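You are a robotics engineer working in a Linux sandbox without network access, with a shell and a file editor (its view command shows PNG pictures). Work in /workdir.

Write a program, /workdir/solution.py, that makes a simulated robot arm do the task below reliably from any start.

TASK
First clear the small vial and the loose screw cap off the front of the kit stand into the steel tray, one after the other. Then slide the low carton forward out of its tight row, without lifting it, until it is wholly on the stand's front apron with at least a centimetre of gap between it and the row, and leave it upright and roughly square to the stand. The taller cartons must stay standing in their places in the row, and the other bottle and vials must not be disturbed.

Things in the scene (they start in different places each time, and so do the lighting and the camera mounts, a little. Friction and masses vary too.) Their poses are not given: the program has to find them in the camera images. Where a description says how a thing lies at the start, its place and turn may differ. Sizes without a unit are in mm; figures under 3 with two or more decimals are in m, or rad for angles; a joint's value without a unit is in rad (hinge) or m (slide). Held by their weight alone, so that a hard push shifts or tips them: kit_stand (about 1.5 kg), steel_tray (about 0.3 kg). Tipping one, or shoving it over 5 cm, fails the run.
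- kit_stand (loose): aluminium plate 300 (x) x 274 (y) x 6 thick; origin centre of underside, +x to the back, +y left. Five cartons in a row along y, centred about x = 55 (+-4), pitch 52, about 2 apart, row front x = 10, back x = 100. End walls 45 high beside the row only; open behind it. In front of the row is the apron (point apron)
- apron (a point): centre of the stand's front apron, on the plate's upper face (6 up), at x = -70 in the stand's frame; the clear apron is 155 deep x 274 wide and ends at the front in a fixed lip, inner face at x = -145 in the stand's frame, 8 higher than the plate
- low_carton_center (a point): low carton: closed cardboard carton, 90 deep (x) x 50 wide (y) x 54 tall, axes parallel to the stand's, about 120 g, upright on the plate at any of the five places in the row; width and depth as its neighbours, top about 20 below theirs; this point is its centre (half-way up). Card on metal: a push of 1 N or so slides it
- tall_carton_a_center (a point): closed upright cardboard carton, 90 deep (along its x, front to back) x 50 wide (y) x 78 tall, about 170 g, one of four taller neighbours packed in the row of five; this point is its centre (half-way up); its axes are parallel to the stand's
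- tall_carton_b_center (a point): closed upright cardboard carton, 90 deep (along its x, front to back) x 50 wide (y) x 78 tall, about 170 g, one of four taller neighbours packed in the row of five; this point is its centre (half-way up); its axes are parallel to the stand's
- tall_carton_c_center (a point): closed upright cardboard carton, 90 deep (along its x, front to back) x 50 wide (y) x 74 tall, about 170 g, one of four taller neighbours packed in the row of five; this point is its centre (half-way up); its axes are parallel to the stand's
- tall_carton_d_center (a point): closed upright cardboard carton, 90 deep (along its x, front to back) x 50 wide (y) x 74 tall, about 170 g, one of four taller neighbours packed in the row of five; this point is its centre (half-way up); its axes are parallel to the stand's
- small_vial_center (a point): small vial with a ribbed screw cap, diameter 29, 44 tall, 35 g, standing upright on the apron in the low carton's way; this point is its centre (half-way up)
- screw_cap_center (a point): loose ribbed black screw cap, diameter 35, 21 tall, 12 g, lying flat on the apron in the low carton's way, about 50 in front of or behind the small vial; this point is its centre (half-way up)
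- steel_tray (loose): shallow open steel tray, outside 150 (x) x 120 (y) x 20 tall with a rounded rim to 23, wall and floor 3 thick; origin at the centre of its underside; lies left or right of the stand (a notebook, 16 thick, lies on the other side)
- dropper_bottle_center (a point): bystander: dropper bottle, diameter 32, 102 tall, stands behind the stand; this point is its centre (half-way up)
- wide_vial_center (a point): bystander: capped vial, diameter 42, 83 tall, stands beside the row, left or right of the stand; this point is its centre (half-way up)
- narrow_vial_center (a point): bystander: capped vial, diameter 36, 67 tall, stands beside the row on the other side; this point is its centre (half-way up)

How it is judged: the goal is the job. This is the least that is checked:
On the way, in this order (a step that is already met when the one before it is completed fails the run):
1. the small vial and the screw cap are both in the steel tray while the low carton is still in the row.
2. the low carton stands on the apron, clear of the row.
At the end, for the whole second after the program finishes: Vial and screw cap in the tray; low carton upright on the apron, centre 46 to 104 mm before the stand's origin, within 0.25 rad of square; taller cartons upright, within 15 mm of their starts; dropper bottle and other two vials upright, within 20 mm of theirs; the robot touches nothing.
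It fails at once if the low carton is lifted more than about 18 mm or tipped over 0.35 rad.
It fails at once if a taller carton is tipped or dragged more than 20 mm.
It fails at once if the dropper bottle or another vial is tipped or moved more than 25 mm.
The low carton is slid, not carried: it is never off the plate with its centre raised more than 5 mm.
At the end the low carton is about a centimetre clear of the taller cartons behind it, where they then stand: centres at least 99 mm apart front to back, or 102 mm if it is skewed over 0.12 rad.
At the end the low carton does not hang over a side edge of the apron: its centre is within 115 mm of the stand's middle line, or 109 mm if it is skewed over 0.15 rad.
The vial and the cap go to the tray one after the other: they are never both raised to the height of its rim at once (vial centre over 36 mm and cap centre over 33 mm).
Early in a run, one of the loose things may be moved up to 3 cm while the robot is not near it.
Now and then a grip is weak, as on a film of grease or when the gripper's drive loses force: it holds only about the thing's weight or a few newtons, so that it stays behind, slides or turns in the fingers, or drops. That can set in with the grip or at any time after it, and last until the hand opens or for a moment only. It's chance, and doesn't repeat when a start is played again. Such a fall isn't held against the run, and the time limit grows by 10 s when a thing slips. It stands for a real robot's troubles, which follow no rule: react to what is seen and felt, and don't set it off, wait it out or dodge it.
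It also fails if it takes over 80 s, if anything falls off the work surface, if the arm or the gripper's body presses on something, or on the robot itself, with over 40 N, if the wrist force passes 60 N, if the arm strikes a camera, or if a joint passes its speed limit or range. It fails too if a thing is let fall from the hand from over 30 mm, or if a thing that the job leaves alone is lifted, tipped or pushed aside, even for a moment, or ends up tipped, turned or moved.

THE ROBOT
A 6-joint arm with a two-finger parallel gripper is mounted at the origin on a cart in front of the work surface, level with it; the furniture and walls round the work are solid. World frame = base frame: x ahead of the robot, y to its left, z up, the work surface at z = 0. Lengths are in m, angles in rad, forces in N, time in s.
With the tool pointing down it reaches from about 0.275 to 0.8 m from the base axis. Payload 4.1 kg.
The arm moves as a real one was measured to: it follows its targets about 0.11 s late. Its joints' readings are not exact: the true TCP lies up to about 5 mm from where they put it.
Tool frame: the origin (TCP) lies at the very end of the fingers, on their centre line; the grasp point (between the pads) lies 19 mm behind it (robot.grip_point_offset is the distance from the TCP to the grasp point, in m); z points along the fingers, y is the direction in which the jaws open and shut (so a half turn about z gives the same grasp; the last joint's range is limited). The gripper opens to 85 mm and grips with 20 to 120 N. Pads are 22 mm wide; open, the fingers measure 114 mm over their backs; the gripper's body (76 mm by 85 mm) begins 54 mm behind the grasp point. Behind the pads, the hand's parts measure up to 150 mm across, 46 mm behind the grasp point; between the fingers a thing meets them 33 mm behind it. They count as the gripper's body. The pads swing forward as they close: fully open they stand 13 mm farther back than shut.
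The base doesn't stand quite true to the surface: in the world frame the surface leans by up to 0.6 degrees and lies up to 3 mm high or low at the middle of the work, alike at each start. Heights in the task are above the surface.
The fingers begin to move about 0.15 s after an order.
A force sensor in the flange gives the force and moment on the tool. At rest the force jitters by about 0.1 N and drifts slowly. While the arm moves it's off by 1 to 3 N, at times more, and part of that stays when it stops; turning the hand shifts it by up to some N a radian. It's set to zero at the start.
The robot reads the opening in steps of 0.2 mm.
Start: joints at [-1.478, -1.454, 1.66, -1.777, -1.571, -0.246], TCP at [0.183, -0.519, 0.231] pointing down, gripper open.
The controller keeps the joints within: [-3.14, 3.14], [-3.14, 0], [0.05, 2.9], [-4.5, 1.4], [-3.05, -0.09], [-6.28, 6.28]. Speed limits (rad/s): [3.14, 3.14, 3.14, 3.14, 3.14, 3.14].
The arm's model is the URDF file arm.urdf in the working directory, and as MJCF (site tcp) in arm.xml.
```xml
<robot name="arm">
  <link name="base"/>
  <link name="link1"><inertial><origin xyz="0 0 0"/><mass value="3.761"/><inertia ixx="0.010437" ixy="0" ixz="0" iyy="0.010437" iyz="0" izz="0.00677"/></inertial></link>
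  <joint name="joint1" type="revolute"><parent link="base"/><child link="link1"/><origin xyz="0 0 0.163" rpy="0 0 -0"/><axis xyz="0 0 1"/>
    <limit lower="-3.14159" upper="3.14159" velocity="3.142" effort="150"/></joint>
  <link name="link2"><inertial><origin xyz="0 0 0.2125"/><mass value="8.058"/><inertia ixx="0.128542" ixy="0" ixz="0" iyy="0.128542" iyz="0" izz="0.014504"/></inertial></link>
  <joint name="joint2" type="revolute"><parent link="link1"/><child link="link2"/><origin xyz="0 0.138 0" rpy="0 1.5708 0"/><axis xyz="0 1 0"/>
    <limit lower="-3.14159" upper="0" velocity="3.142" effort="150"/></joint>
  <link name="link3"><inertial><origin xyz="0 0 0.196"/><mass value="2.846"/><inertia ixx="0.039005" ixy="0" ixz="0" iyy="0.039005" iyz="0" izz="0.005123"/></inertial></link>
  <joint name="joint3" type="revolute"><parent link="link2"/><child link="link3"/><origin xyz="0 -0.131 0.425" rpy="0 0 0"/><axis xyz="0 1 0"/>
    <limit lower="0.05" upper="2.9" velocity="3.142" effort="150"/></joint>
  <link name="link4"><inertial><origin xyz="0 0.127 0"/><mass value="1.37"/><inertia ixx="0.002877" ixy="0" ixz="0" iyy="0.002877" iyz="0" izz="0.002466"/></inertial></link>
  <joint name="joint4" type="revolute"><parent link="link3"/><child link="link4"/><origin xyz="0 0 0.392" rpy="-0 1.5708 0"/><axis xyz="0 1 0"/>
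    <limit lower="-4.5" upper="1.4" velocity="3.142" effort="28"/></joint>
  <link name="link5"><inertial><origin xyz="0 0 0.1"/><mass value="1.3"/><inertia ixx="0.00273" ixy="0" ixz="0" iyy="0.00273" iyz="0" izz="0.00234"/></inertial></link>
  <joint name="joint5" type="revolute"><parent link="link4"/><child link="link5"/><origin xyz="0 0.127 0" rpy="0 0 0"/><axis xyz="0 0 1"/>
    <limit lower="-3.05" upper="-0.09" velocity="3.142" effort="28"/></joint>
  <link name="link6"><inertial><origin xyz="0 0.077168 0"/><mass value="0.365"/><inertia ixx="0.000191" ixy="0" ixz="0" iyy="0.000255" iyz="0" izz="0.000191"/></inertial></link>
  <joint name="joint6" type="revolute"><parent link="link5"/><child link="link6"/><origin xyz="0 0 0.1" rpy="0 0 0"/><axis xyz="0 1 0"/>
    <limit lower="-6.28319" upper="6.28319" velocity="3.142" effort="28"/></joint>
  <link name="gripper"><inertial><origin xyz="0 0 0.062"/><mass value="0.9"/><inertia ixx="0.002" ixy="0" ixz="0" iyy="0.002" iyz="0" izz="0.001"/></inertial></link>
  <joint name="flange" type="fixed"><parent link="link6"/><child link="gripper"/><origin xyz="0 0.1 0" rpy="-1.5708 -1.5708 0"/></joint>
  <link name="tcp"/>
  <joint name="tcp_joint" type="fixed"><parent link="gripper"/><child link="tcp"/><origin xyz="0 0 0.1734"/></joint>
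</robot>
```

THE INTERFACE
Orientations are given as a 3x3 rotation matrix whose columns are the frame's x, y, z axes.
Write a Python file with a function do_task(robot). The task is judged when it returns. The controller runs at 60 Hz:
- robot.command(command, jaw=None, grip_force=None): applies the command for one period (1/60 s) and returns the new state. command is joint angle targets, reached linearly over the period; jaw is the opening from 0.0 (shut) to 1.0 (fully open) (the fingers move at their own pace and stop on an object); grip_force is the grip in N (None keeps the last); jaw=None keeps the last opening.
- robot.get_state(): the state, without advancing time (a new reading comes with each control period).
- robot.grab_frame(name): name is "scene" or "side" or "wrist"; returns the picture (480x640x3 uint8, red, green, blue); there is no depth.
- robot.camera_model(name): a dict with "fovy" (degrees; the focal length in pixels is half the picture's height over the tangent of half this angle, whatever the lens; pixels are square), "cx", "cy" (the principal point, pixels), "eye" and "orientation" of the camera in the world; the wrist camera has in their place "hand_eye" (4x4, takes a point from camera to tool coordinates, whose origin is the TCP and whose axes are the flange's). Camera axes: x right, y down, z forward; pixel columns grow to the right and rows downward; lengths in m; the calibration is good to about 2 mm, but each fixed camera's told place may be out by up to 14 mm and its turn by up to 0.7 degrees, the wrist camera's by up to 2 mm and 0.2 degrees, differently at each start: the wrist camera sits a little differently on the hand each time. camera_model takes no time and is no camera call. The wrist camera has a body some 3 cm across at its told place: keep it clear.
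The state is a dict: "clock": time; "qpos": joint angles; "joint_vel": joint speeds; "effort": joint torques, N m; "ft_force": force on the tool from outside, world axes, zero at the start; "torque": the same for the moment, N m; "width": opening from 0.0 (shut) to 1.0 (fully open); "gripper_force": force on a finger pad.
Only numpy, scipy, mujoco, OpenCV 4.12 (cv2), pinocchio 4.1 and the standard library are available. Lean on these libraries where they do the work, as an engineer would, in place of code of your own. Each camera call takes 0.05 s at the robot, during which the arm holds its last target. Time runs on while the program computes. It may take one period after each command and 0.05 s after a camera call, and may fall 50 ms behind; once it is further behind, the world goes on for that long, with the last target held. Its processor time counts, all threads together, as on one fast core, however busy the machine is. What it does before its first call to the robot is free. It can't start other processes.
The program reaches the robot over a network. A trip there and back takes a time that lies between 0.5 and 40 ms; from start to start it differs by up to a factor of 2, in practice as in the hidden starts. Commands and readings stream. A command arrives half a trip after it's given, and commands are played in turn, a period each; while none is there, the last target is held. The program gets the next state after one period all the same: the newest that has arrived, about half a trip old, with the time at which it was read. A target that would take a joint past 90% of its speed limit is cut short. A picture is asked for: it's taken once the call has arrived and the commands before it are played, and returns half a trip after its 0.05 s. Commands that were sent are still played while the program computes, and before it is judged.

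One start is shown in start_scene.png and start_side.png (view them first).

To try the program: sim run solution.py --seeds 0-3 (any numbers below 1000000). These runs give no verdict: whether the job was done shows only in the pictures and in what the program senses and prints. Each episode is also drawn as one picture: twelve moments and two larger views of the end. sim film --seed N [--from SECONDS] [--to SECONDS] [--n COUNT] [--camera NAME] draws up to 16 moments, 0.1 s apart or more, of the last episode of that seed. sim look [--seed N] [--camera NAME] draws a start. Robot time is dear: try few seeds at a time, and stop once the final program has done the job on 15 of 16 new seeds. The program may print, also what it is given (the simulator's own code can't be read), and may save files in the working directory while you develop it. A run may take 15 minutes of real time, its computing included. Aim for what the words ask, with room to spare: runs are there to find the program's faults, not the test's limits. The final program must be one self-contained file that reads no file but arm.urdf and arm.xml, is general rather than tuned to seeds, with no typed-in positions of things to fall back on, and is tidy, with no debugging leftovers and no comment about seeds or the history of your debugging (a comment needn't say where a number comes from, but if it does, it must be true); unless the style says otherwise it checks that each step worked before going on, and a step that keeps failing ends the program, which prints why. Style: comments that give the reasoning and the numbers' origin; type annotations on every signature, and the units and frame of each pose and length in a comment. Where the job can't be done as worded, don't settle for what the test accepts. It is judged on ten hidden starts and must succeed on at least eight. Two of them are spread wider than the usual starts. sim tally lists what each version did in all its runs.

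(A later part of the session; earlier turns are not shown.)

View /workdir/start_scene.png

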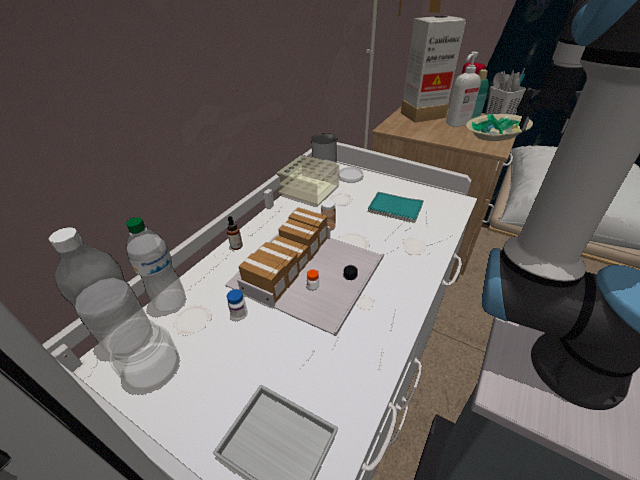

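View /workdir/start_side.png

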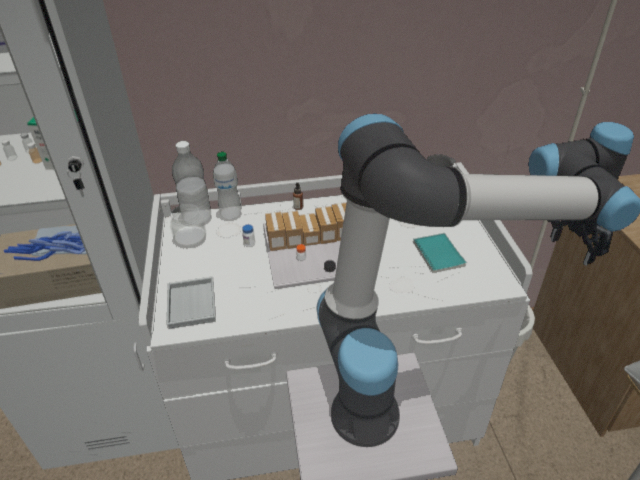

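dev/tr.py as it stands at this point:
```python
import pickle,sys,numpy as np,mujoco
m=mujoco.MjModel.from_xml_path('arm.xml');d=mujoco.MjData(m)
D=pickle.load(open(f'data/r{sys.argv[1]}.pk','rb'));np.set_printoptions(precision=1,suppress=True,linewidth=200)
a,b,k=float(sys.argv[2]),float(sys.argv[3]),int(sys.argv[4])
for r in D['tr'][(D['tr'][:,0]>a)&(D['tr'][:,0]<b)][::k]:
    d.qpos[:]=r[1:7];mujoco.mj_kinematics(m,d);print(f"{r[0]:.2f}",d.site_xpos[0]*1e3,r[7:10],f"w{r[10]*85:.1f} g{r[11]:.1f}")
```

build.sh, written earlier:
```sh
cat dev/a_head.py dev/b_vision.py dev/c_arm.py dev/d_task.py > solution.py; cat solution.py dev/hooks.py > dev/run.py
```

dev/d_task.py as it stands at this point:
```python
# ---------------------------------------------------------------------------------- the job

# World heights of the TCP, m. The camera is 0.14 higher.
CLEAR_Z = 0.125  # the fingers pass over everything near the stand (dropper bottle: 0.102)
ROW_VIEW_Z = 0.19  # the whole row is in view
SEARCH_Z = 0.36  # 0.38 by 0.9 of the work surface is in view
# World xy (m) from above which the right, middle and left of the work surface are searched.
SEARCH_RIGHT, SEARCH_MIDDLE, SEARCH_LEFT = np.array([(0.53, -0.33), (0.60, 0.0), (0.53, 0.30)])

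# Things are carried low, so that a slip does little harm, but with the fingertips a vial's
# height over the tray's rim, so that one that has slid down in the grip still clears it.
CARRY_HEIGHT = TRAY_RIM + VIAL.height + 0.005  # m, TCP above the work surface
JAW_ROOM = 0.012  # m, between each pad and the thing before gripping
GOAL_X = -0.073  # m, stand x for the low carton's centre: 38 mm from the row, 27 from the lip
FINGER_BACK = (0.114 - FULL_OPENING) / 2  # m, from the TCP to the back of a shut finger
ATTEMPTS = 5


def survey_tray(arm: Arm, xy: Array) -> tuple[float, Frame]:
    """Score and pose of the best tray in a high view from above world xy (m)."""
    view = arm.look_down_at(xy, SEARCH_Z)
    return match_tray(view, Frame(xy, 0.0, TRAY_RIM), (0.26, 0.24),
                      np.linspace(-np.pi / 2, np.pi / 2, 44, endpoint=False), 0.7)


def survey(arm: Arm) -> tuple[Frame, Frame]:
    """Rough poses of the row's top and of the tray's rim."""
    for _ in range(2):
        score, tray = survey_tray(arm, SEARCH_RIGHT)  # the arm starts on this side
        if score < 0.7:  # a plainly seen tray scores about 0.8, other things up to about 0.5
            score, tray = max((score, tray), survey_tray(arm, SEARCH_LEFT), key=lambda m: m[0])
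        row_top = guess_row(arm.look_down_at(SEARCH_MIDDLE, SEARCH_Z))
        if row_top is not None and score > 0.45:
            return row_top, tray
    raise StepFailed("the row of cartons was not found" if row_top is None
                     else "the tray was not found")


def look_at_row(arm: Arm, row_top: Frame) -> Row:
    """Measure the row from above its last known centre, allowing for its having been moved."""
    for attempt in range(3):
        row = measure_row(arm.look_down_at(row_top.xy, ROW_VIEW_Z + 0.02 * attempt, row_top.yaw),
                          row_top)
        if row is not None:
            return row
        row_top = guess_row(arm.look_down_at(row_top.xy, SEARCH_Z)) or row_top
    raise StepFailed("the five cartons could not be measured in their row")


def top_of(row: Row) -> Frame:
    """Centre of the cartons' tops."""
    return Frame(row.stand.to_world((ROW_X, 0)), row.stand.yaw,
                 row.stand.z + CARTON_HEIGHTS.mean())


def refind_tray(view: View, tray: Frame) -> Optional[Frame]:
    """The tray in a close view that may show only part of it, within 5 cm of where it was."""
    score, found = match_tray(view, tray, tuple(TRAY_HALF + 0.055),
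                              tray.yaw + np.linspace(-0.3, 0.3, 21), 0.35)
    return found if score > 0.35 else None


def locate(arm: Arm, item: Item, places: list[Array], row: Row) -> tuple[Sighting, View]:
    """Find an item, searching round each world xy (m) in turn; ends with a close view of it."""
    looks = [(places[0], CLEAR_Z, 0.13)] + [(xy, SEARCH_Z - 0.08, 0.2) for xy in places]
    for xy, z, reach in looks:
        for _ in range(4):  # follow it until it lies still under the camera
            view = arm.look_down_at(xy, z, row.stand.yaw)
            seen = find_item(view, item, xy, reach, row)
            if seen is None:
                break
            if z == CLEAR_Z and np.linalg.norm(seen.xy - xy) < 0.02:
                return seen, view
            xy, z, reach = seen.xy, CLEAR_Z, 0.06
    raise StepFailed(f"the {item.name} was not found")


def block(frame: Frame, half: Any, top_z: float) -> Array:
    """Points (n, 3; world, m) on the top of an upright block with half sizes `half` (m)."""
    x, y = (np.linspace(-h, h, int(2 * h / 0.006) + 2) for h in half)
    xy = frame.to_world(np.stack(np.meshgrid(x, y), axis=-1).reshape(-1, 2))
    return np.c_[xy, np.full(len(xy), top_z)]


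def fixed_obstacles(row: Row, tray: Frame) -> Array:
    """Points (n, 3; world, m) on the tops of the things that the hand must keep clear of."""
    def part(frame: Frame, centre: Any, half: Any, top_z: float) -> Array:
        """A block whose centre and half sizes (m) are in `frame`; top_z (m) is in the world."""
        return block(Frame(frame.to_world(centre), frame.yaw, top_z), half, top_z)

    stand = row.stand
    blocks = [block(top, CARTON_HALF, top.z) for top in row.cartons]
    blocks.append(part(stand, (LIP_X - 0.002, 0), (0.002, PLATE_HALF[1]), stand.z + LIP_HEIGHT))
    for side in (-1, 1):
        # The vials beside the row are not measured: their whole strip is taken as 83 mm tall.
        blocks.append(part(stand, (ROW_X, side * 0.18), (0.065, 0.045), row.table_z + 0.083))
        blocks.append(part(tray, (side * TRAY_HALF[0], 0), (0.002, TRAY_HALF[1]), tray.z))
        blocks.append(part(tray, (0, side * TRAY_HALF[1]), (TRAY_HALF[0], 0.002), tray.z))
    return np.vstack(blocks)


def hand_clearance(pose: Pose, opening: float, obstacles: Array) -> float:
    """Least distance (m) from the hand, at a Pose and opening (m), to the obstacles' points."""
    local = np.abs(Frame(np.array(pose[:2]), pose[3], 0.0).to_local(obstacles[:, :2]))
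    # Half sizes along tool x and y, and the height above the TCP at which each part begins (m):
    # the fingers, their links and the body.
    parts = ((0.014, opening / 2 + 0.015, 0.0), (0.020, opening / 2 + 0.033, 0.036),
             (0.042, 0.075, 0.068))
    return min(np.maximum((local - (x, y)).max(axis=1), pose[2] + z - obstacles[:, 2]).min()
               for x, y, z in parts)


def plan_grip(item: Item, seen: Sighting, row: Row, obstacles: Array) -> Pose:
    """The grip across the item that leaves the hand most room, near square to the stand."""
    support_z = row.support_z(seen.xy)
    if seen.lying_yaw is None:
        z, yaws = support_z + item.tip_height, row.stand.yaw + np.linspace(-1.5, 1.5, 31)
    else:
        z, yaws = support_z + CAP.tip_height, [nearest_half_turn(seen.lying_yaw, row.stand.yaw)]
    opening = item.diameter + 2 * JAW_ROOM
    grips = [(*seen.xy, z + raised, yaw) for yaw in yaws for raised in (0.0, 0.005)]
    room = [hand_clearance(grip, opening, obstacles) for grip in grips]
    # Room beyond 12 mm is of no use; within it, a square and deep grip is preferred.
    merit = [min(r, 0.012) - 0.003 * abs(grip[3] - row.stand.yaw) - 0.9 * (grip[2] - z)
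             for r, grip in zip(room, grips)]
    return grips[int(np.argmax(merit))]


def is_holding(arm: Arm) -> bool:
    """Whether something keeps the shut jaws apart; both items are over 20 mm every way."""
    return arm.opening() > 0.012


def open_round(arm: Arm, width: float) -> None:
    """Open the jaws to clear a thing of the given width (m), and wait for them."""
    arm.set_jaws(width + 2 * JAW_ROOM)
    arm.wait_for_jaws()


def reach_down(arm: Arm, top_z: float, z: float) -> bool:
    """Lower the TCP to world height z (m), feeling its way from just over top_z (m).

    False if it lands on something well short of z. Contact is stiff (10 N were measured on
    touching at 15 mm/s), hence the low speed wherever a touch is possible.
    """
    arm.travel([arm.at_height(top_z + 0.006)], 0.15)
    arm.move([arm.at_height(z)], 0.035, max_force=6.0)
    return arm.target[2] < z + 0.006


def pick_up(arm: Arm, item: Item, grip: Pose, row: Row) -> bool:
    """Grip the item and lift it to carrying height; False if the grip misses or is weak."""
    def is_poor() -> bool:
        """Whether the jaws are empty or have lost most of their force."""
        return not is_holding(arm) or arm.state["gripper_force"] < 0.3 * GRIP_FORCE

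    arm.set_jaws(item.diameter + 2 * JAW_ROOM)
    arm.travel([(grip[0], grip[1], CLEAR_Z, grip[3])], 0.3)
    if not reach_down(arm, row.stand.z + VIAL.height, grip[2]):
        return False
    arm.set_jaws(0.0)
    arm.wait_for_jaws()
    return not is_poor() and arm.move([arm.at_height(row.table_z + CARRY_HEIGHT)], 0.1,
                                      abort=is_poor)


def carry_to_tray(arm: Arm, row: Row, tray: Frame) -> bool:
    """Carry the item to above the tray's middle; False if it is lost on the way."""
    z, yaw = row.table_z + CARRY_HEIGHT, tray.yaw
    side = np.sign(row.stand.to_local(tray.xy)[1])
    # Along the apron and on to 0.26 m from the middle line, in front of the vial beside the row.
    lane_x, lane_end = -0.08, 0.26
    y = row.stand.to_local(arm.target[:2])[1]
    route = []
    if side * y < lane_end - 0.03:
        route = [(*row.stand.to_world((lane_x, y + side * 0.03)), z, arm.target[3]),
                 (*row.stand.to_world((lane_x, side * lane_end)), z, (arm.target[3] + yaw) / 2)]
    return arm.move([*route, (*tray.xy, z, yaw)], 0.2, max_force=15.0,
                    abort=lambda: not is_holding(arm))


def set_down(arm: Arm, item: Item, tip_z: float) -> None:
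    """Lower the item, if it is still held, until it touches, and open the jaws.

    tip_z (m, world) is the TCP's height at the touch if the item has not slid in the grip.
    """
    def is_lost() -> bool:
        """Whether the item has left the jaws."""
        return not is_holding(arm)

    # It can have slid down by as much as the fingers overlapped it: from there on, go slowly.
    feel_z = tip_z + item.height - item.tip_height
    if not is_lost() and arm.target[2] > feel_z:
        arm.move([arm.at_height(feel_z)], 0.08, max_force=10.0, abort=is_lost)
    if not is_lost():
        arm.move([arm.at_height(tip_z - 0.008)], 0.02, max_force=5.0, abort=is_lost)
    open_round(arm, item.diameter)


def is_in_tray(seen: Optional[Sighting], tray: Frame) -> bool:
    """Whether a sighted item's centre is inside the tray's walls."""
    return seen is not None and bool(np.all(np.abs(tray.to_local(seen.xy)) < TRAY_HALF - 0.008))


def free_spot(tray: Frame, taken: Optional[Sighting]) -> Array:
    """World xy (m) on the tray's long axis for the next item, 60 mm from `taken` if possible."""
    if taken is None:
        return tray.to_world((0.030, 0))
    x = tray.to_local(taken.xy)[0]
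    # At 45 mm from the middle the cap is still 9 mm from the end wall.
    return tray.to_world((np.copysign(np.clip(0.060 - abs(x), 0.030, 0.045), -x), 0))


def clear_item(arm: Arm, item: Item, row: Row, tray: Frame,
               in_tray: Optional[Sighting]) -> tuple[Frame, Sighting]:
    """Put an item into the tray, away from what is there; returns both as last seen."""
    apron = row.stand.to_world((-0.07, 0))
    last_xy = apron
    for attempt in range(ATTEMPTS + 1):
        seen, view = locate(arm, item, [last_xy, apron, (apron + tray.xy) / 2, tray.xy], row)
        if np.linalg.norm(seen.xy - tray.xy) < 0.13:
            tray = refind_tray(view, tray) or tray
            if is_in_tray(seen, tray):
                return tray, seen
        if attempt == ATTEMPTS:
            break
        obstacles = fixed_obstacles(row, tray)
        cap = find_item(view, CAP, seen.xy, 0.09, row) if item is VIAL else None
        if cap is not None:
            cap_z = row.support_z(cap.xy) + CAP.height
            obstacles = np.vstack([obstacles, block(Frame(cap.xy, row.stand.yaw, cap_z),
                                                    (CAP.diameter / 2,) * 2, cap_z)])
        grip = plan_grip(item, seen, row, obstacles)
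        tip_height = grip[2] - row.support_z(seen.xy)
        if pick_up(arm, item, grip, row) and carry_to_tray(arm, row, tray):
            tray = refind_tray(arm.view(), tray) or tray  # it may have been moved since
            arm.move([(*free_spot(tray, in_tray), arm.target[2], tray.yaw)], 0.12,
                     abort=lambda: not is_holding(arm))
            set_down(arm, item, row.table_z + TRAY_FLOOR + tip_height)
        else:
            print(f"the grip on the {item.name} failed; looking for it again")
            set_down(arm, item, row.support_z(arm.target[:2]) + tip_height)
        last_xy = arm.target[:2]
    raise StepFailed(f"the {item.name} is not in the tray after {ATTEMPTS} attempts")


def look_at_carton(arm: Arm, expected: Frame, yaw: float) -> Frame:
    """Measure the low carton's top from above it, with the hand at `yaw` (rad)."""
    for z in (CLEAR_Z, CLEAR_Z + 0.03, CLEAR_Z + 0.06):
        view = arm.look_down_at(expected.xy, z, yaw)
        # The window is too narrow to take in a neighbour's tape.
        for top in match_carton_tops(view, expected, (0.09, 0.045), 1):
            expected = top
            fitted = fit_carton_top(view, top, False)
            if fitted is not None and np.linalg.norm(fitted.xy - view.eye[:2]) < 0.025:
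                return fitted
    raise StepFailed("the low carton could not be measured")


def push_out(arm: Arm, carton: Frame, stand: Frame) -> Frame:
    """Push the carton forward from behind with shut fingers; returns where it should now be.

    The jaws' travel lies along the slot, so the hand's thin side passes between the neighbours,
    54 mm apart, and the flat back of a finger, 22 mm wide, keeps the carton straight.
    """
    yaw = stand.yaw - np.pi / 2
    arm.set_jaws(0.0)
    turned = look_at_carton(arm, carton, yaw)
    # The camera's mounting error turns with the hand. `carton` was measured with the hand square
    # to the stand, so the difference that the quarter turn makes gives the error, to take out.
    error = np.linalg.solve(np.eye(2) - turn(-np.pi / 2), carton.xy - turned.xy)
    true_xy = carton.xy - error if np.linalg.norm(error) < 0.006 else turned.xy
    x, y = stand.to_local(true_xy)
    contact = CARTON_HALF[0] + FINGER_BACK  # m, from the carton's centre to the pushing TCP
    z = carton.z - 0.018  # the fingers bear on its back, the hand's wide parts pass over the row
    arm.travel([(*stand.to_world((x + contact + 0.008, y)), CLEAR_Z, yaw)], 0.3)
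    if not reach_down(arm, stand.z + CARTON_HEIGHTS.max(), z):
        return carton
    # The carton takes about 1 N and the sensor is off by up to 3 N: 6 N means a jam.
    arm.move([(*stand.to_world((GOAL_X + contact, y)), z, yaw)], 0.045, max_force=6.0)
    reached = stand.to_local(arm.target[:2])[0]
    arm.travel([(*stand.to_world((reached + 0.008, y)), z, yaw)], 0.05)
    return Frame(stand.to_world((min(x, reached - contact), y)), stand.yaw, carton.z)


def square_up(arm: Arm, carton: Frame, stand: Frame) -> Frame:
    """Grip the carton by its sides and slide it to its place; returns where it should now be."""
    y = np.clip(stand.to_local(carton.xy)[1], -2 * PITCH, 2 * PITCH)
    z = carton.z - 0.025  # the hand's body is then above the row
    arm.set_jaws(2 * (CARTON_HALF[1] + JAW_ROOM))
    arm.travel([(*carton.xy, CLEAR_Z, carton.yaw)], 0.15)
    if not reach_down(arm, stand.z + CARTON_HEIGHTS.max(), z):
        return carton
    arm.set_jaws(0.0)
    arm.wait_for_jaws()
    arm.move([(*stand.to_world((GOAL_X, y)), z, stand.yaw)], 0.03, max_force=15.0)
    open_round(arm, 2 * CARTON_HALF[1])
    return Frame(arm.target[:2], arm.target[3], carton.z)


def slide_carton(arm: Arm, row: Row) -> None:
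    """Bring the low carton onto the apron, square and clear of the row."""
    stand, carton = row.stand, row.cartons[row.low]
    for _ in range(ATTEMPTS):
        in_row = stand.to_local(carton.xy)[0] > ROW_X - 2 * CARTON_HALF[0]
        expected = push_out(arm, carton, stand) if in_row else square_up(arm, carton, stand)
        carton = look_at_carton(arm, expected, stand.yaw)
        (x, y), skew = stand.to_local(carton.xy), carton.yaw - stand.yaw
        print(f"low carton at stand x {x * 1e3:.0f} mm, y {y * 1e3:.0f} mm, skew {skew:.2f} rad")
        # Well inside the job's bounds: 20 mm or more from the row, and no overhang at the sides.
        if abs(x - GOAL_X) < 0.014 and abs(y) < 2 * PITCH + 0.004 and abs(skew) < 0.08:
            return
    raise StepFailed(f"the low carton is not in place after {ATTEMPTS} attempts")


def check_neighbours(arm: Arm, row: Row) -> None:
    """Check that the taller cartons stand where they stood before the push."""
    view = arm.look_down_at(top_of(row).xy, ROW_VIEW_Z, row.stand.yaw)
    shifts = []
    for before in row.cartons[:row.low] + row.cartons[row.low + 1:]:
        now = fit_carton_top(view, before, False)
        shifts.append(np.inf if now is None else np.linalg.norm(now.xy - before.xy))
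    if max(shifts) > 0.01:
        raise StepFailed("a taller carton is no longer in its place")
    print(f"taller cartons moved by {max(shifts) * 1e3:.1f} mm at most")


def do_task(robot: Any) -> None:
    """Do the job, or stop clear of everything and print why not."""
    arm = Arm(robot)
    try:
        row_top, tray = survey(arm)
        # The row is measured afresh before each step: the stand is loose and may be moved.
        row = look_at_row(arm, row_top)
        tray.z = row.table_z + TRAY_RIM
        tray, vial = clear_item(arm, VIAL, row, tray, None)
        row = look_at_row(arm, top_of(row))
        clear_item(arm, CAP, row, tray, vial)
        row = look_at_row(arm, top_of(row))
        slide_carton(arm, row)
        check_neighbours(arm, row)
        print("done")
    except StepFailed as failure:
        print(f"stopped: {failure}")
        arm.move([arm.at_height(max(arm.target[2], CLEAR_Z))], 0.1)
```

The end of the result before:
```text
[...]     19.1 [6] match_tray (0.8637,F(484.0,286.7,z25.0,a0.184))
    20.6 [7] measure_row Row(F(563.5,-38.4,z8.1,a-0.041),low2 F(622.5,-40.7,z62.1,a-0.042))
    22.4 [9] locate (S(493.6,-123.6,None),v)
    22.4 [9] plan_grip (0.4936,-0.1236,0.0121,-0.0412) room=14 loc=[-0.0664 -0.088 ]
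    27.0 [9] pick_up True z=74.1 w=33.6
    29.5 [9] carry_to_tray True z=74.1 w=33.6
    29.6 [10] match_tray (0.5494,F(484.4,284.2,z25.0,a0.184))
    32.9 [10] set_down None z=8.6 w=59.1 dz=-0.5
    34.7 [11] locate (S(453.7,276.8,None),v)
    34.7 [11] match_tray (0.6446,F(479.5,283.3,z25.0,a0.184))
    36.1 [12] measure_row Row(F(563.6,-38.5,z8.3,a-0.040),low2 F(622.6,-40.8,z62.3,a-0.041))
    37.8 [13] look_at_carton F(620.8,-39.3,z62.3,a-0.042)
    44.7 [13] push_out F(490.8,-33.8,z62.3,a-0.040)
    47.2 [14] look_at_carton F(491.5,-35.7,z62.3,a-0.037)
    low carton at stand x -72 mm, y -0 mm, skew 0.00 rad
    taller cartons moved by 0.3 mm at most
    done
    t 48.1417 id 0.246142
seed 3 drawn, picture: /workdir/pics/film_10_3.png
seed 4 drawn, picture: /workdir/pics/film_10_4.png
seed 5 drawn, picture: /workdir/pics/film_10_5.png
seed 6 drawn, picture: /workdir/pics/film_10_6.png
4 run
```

```bash
cd /workdir; python3 dev/tr.py 0.231318 10.2 12 6; echo;  python3 dev/tr.py 0.237091 11 13 6; echo; python3 dev/tr.py 0.237091 18 25.2 20; python3 - <<'E'
import cv2,numpy as np
cv2.imwrite('m.png',np.vstack([cv2.imread(f'pics/film_10_{i}.png')[675:] for i in (3,4,5,6)]))
E
```

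View /workdir/m.png

```text
10.21 [484.6  22.2  21.4] [-2.1  0.2  0. ] w44.7 g0.0
10.31 [484.7  22.2  21.4] [-2.3 -0.6  0. ] w29.8 g0.0
10.41 [484.7  22.2  21.5] [-1.9 -0.   1.4] w28.1 g24.4
10.51 [484.7  22.2  21.5] [-1.8 -0.1  1.4] w28.1 g24.4
10.61 [484.6  22.2  21.7] [-2. -0. -1.] w28.7 g5.2
10.71 [484.6  22.2  24.8] [-1.7  0.  -0.1] w28.7 g1.6
10.81 [484.7  22.2  26.3] [-2.2  0.1 -0.5] w28.7 g1.5
10.91 [484.7  22.2  26.6] [-1.8 -0.1 -0.4] w28.7 g1.5
11.01 [484.7  22.2  26.2] [-1.7  0.4 -0.2] w28.7 g1.5
11.11 [484.7  22.2  24.8] [-2.1 -0.1 -0.1] w28.7 g1.5
11.21 [484.7  22.2  22.9] [-1.6  0.2  0. ] w28.7 g1.5
11.31 [484.7  22.2  20.9] [-1.9  0.1 -0.5] w28.7 g1.5
11.41 [484.7  22.2  18.9] [-1.9  0.3 -0.1] w28.7 g1.5
11.51 [484.7  22.2  16.9] [-2.3  0.2 -0.4] w28.7 g1.5
11.61 [484.6  22.2  14.9] [-2.   0.2 -0.2] w28.7 g1.5
11.71 [484.6  22.2  13.7] [-2.4  0.6  0. ] w28.7 g1.5
11.81 [484.6  22.2  13.4] [-2.4  0.2 -0.5] w28.7 g1.5
11.91 [484.7  22.2  13.4] [-2.1 -0.  -0.5] w30.0 g0.0

11.01 [448.2 -64.6  18.8] [ 3.9 -1.4  0.1] w41.0 g0.0
11.11 [448.3 -64.6  18.8] [ 4.9 -2.   1.5] w28.2 g24.5
11.21 [448.3 -64.6  18.9] [ 4.3 -1.5  1.4] w28.2 g24.6
11.31 [448.3 -64.6  18.9] [ 4.6 -1.7  1.1] w28.2 g24.6
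11.41 [448.1 -64.5  19.6] [ 3.9 -1.2 -1.2] w28.6 g6.6
11.51 [448.2 -64.6  23.7] [ 4.9 -1.3 -0.3] w28.6 g6.0
11.61 [448.2 -64.6  25.2] [ 4.2 -1.7 -0.5] w28.6 g5.9
11.71 [448.2 -64.6  25.4] [ 4.8 -1.7 -0.8] w28.6 g5.9
11.81 [448.2 -64.6  25. ] [ 4.8 -1.5  0. ] w28.6 g5.9
11.91 [448.2 -64.6  23.5] [ 4.1 -1.7 -0.2] w28.6 g5.9
12.01 [448.2 -64.6  21.6] [ 4.6 -1.9 -0.1] w28.6 g5.9
12.11 [448.2 -64.6  19.6] [ 4.5 -1.8 -0.3] w28.6 g5.9
12.21 [448.2 -64.6  17.6] [ 4.  -1.2  0.7] w28.6 g5.9
12.31 [448.2 -64.6  15.6] [ 4.4 -1.8  0.6] w28.7 g5.9
12.41 [449.  -64.9  14.5] [ 0.2  0.6 29.1] w28.2 g26.4
12.51 [448.6 -64.8  14.8] [ 5.3 -1.9  3.5] w28.2 g24.1
12.61 [448.5 -64.7  14.8] [ 4.7 -1.5  2.1] w28.2 g24.0
12.71 [448.3 -64.6  14.8] [ 4.2 -1.3 -0. ] w30.7 g0.0
12.81 [448.2 -64.6  14.7] [ 4.4 -1.5  0.5] w45.2 g0.0
12.91 [448.2 -64.6  14.7] [ 4.3 -1.6  0.2] w53.0 g0.0

18.02 [448.2 -65.3  18.8] [ 4.7 -1.1  0.1] w36.0 g0.0
18.35 [448.2 -65.3  19. ] [ 4.8 -2.  -1. ] w28.4 g13.7
18.68 [448.2 -65.4  44. ] [ 3.4 -1.2 -0.8] w28.6 g10.9
19.02 [448.4 -65.4  70. ] [ 4.3 -1.9 -0.3] w28.6 g10.9
19.35 [447.4 -74.7  70.7] [4.4 0.3 0.6] w28.6 g10.9
19.68 [ 440.5 -137.    70.7] [ 4.7 -2.1  0.5] w28.6 g10.9
20.02 [ 431.9 -203.1   70.8] [ 5.2 -1.8 -0.8] w28.6 g10.9
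20.35 [ 417.4 -268.    70.7] [ 4.2 -1.3  0.5] w28.6 g10.9
20.68 [ 398.3 -331.8   70.7] [ 4.2 -2.1  0.3] w28.6 g11.0
21.02 [ 381.3 -388.1   70.8] [ 4.2 -2.7 -0.5] w28.6 g11.0
21.41 [ 380.6 -392.7   70.7] [ 3.9 -0.9 -0.2] w28.6 g11.0
21.74 [ 409.5 -405.7   70.8] [ 3.9 -1.  -1. ] w28.6 g11.0
22.07 [ 424.9 -412.4   70.7] [ 4.9 -1.6 -0.3] w28.6 g11.0
22.41 [ 425.  -412.5   57.8] [ 5.2 -1.  -0.1] w28.6 g11.0
22.74 [ 425.  -412.5   45.8] [ 4.9 -1.5 -0.1] w28.6 g11.0
23.07 [ 425.  -412.5   41.5] [ 4.5 -1.7 -0. ] w28.6 g11.0
23.41 [ 425.  -412.5   34.8] [ 4.7 -1.7 -0.1] w28.6 g10.9
23.74 [ 425.  -412.5   28.2] [ 4.4 -1.8 -0.2] w28.6 g10.9
24.07 [ 425.  -412.5   21.5] [ 4.9 -1.6  0.2] w28.6 g10.9
24.41 [ 425.  -412.5   15. ] [ 4.9 -1.2  1.4] w28.6 g11.0
24.74 [ 425.2 -412.8   11.4] [ 5.  -1.7  1.7] w28.2 g23.2
25.07 [ 425.1 -412.6   11.3] [ 5.1 -1.7  0.4] w50.1 g0.0
```

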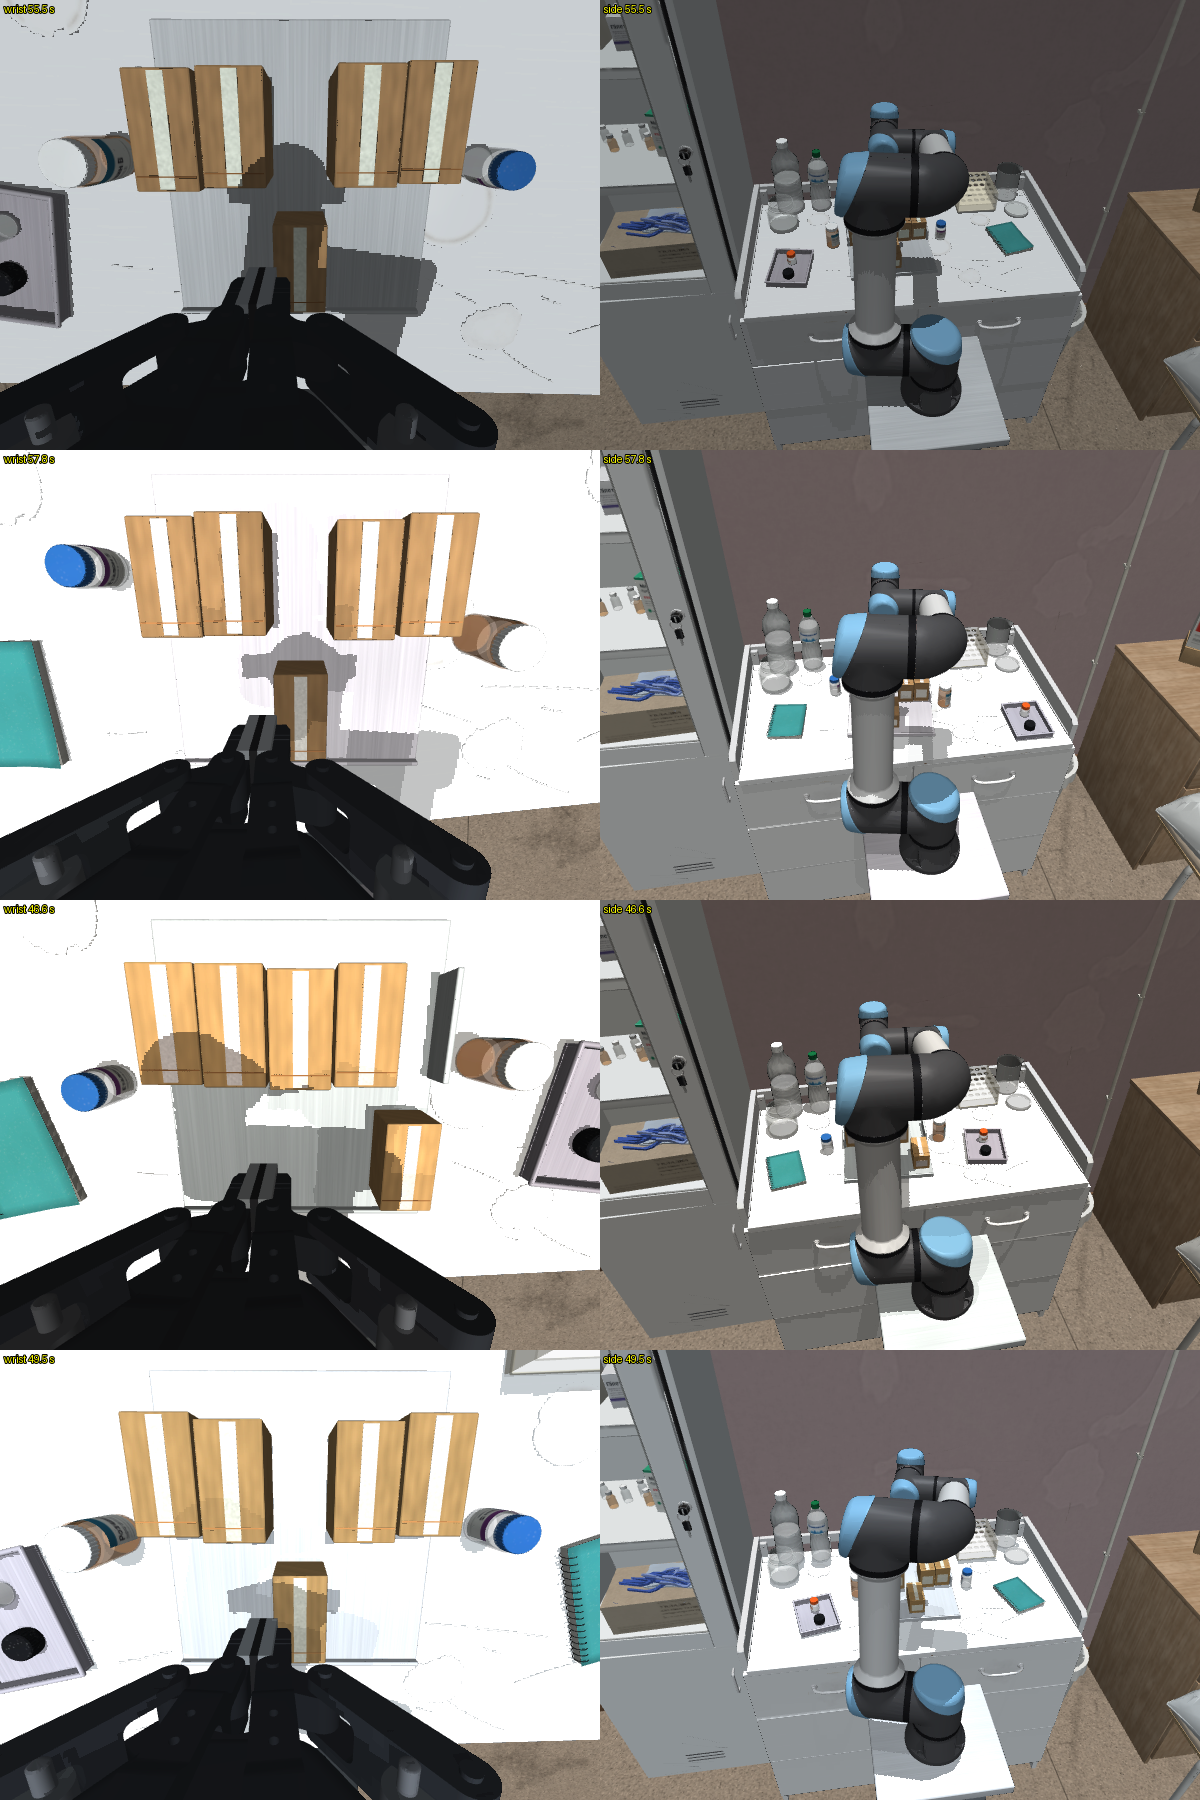

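```bash
cd /workdir; python3 - <<'E'
s=open('dev/d_task.py').read()
s=s.replace('''def open_round(arm: Arm, width: float) -> None:
    """Open the jaws to clear a thing of the given width (m), and wait for them."""
    arm.set_jaws(width + 2 * JAW_ROOM)
''','''def let_go(arm: Arm, width: float) -> None:
    """Open the jaws 7 mm either side of a thing of the given width (m): the hand stays narrow."""
    arm.set_jaws(width + 0.014)
''').replace("open_round(","let_go(").replace("0.035, max_force=6.0","0.03, max_force=6.0")
s=s.replace("Contact is stiff (10 N were measured on\n    touching at 15 mm/s), hence","Contact is stiff (up to 29 N were measured\n    on touching at 20 mm/s), hence")
open('dev/d_task.py','w').write(s)
E
sh dev/build.sh
cat > dev/inj.py <<'E'
_done=set();_ct=carry_to_tray
def carry_to_tray(arm,row,tray):
    key='v' if arm.opening()<0.031 else 'c'
    if key in _done or key not in MODE: return _ct(arm,row,tray)
    _done.add(key);st=Arm.step;n=[0]
    def step(self,pose):
        st(self,pose)
        if n[0]==0:
            d=MODE[key]
            hit=abs(row.stand.to_local(pose[:2])[1])>d if d>0 else abs(tray.to_local(pose[:2])[1])<-d
            if hit: n[0]=1;self.robot.command(self.joints,jaw=.55);print('INJECT',self.state['clock'])
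        elif n[0]<14:
            n[0]+=1
            if n[0]==14:self.robot.command(self.joints,jaw=0.)
    Arm.step=step
    try:return _ct(arm,row,tray)
    finally:Arm.step=st
if 's' in MODE:
    _po=push_out
    def push_out(arm,c,stand):
        e=_po(arm,c,stand);c=look_at_carton(arm,e,stand.yaw)
        return square_up(arm,c,Frame(stand.xy,stand.yaw+.15,stand.z))
E
(cat dev/run.py; echo "MODE={'v':.123,'s':1}"; cat dev/inj.py) > dev/runA.py
(cat dev/run.py; echo "MODE={'v':-.085,'c':-.085}"; cat dev/inj.py) > dev/runB.py
sim run dev/runA.py --seeds 7; sim run dev/runB.py --seeds 8
```

```text
seed 7: ran (51.58 s, 0.07 s of it while the program computed)
  peaks (forces smoothed over 0.04 s; joint_speed as a share of its limit): {'wrist_N': 44.09, 'joint_speed': 0.53}
  printed:
    1.5 [0] match_tray (0.7966,F(559.7,-343.4,z23.0,a0.143))
    4.0 [2] measure_row Row(F(500.2,59.9,z6.5,a-0.086),low4 F(561.5,160.3,z60.5,a-0.090))
    5.7 [4] locate (S(404.1,124.6,None),v)
    5.7 [4] plan_grip (0.4041,0.1246,0.0205,-0.0860) room=28 loc=[-0.1014  0.0563]
    10.2 [4] pick_up True z=72.5 w=28.1
    INJECT 11.2583
      12.2 move stopped [ 0.3997 -0.1807  0.0725  0.0239] 0.2 15.0
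    12.2 [4] carry_to_tray False z=72.5 w=0.0
    the grip on the small vial failed; looking for it again
    12.8 [4] set_down None z=72.5 w=42.9 dz=58.0
    15.1 [6] locate (S(402.0,-134.2,-1.6552165628323414),v)
    15.1 [6] plan_grip (0.4020,-0.1342,0.0045,-1.6552) room=-4 loc=[-0.0812 -0.2018]
      20.4 move stopped [ 0.4011 -0.1342  0.0051 -1.6554] 0.1 None
    20.4 [6] pick_up False z=5.1 w=28.1
    the grip on the small vial failed; looking for it again
    21.2 [6] set_down None z=4.9 w=42.9 dz=0.4
    23.9 [7] locate (S(401.3,-134.3,-1.6651480364929518),v)
    23.9 [7] plan_grip (0.4013,-0.1343,0.0045,1.4764) room=-3 loc=[-0.0819 -0.202 ]
      29.1 move stopped [ 0.4003 -0.1344  0.0051  1.4763] 0.1 None
    29.1 [7] pick_up False z=5.1 w=28.1
    the grip on the small vial failed; looking for it again
    29.9 [7] set_down None z=5.0 w=42.9 dz=0.5
    32.6 [8] locate (S(399.8,-134.0,-1.643298734189239),v)
    32.6 [8] plan_grip (0.3998,-0.1340,0.0045,-1.6433) room=-2 loc=[-0.0835 -0.2018]
      37.9 move stopped [ 0.3988 -0.1341  0.0051 -1.6435] 0.1 None
    37.9 [8] pick_up False z=5.1 w=28.1
    the grip on the small vial failed; looking for it again
    38.6 [8] set_down None z=5.0 w=42.9 dz=0.5
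    41.3 [9] locate (S(398.2,-133.7,-1.6226960503311407),v)
    41.3 [9] plan_grip (0.3982,-0.1337,0.0045,-1.6227) room=-1 loc=[-0.085  -0.2016]
      46.6 move stopped [ 0.3973 -0.1337  0.0051 -1.6229] 0.1 None
    46.6 [9] pick_up False z=5.1 w=28.1
    the grip on the small vial failed; looking for it again
    47.3 [9] set_down None z=5.1 w=42.9 dz=0.6
    50.0 [10] locate (S(396.4,-133.5,-1.5980014139882048),v)
    stopped: the small vial is not in the tray after 5 attempts
    t 50.2167 id 0.210216
seed 7 drawn, picture: /workdir/pics/film_11_7.png
1 run
seed 8: ran (45.6 s, 0.16 s of it while the program computed)
  peaks (forces smoothed over 0.04 s; joint_speed as a share of its limit): {'wrist_N': 3.05, 'joint_speed': 0.56}
  printed:
    1.5 [0] match_tray (0.3371,F(495.4,-162.0,z23.0,a0.071))
    3.6 [1] match_tray (0.7747,F(460.9,299.7,z23.0,a-0.214))
    6.0 [3] measure_row Row(F(556.2,-77.1,z6.8,a0.080),low2 F(614.2,-72.4,z60.8,a0.082))
    7.9 [5] locate (S(497.1,22.4,None),v)
    7.9 [5] plan_grip (0.4971,0.0224,0.0208,0.4804) room=8 loc=[-0.0509  0.1039]
    12.4 [5] pick_up True z=72.8 w=28.1
    INJECT 13.55
      14.3 move stopped [ 0.4609  0.2997  0.0728 -0.2142] 0.2 15.0
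    14.3 [5] carry_to_tray False z=72.8 w=0.0
    the grip on the small vial failed; looking for it again
    15.0 [5] set_down None z=72.8 w=42.9 dz=58.0
    17.2 [7] locate (S(482.6,338.9,2.9184801144734878),v)
    17.2 [7] match_tray (0.8635,F(462.1,304.5,z23.8,a-0.244))
    18.8 [8] measure_row Row(F(556.2,-77.0,z7.1,a0.080),low2 F(614.2,-72.3,z61.1,a0.080))
    20.6 [10] locate (S(522.3,-137.9,None),v)
    20.6 [10] plan_grip (0.5223,-0.1379,0.0111,0.0803) room=2 loc=[-0.0386 -0.058 ]
    25.5 [10] pick_up True z=73.1 w=33.6
    INJECT 27.5167
      28.3 move stopped [ 0.4621  0.3045  0.0731 -0.2442] 0.2 15.0
    28.3 [10] carry_to_tray False z=73.1 w=0.0
    the grip on the screw cap failed; looking for it again
    28.9 [10] set_down None z=73.1 w=49.0 dz=68.0
    30.5 [11] locate (S(473.5,308.4,None),v)
    30.5 [11] match_tray (0.8308,F(461.5,302.1,z23.8,a-0.244))
    32.0 [12] measure_row Row(F(556.2,-77.1,z6.8,a0.080),low2 F(614.1,-72.4,z60.8,a0.080))
    33.7 [13] look_at_carton F(613.4,-71.3,z60.8,a0.080)
    40.8 [13] push_out F(483.3,-82.0,z60.8,a0.080)
    43.2 [14] look_at_carton F(483.9,-82.7,z60.8,a0.082)
    low carton at stand x -72 mm, y 0 mm, skew 0.00 rad
    taller cartons moved by 0.3 mm at most
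    done
    t 44.2333 id 0.216193
seed 8 drawn, picture: /workdir/pics/film_12_8.png
1 run
```

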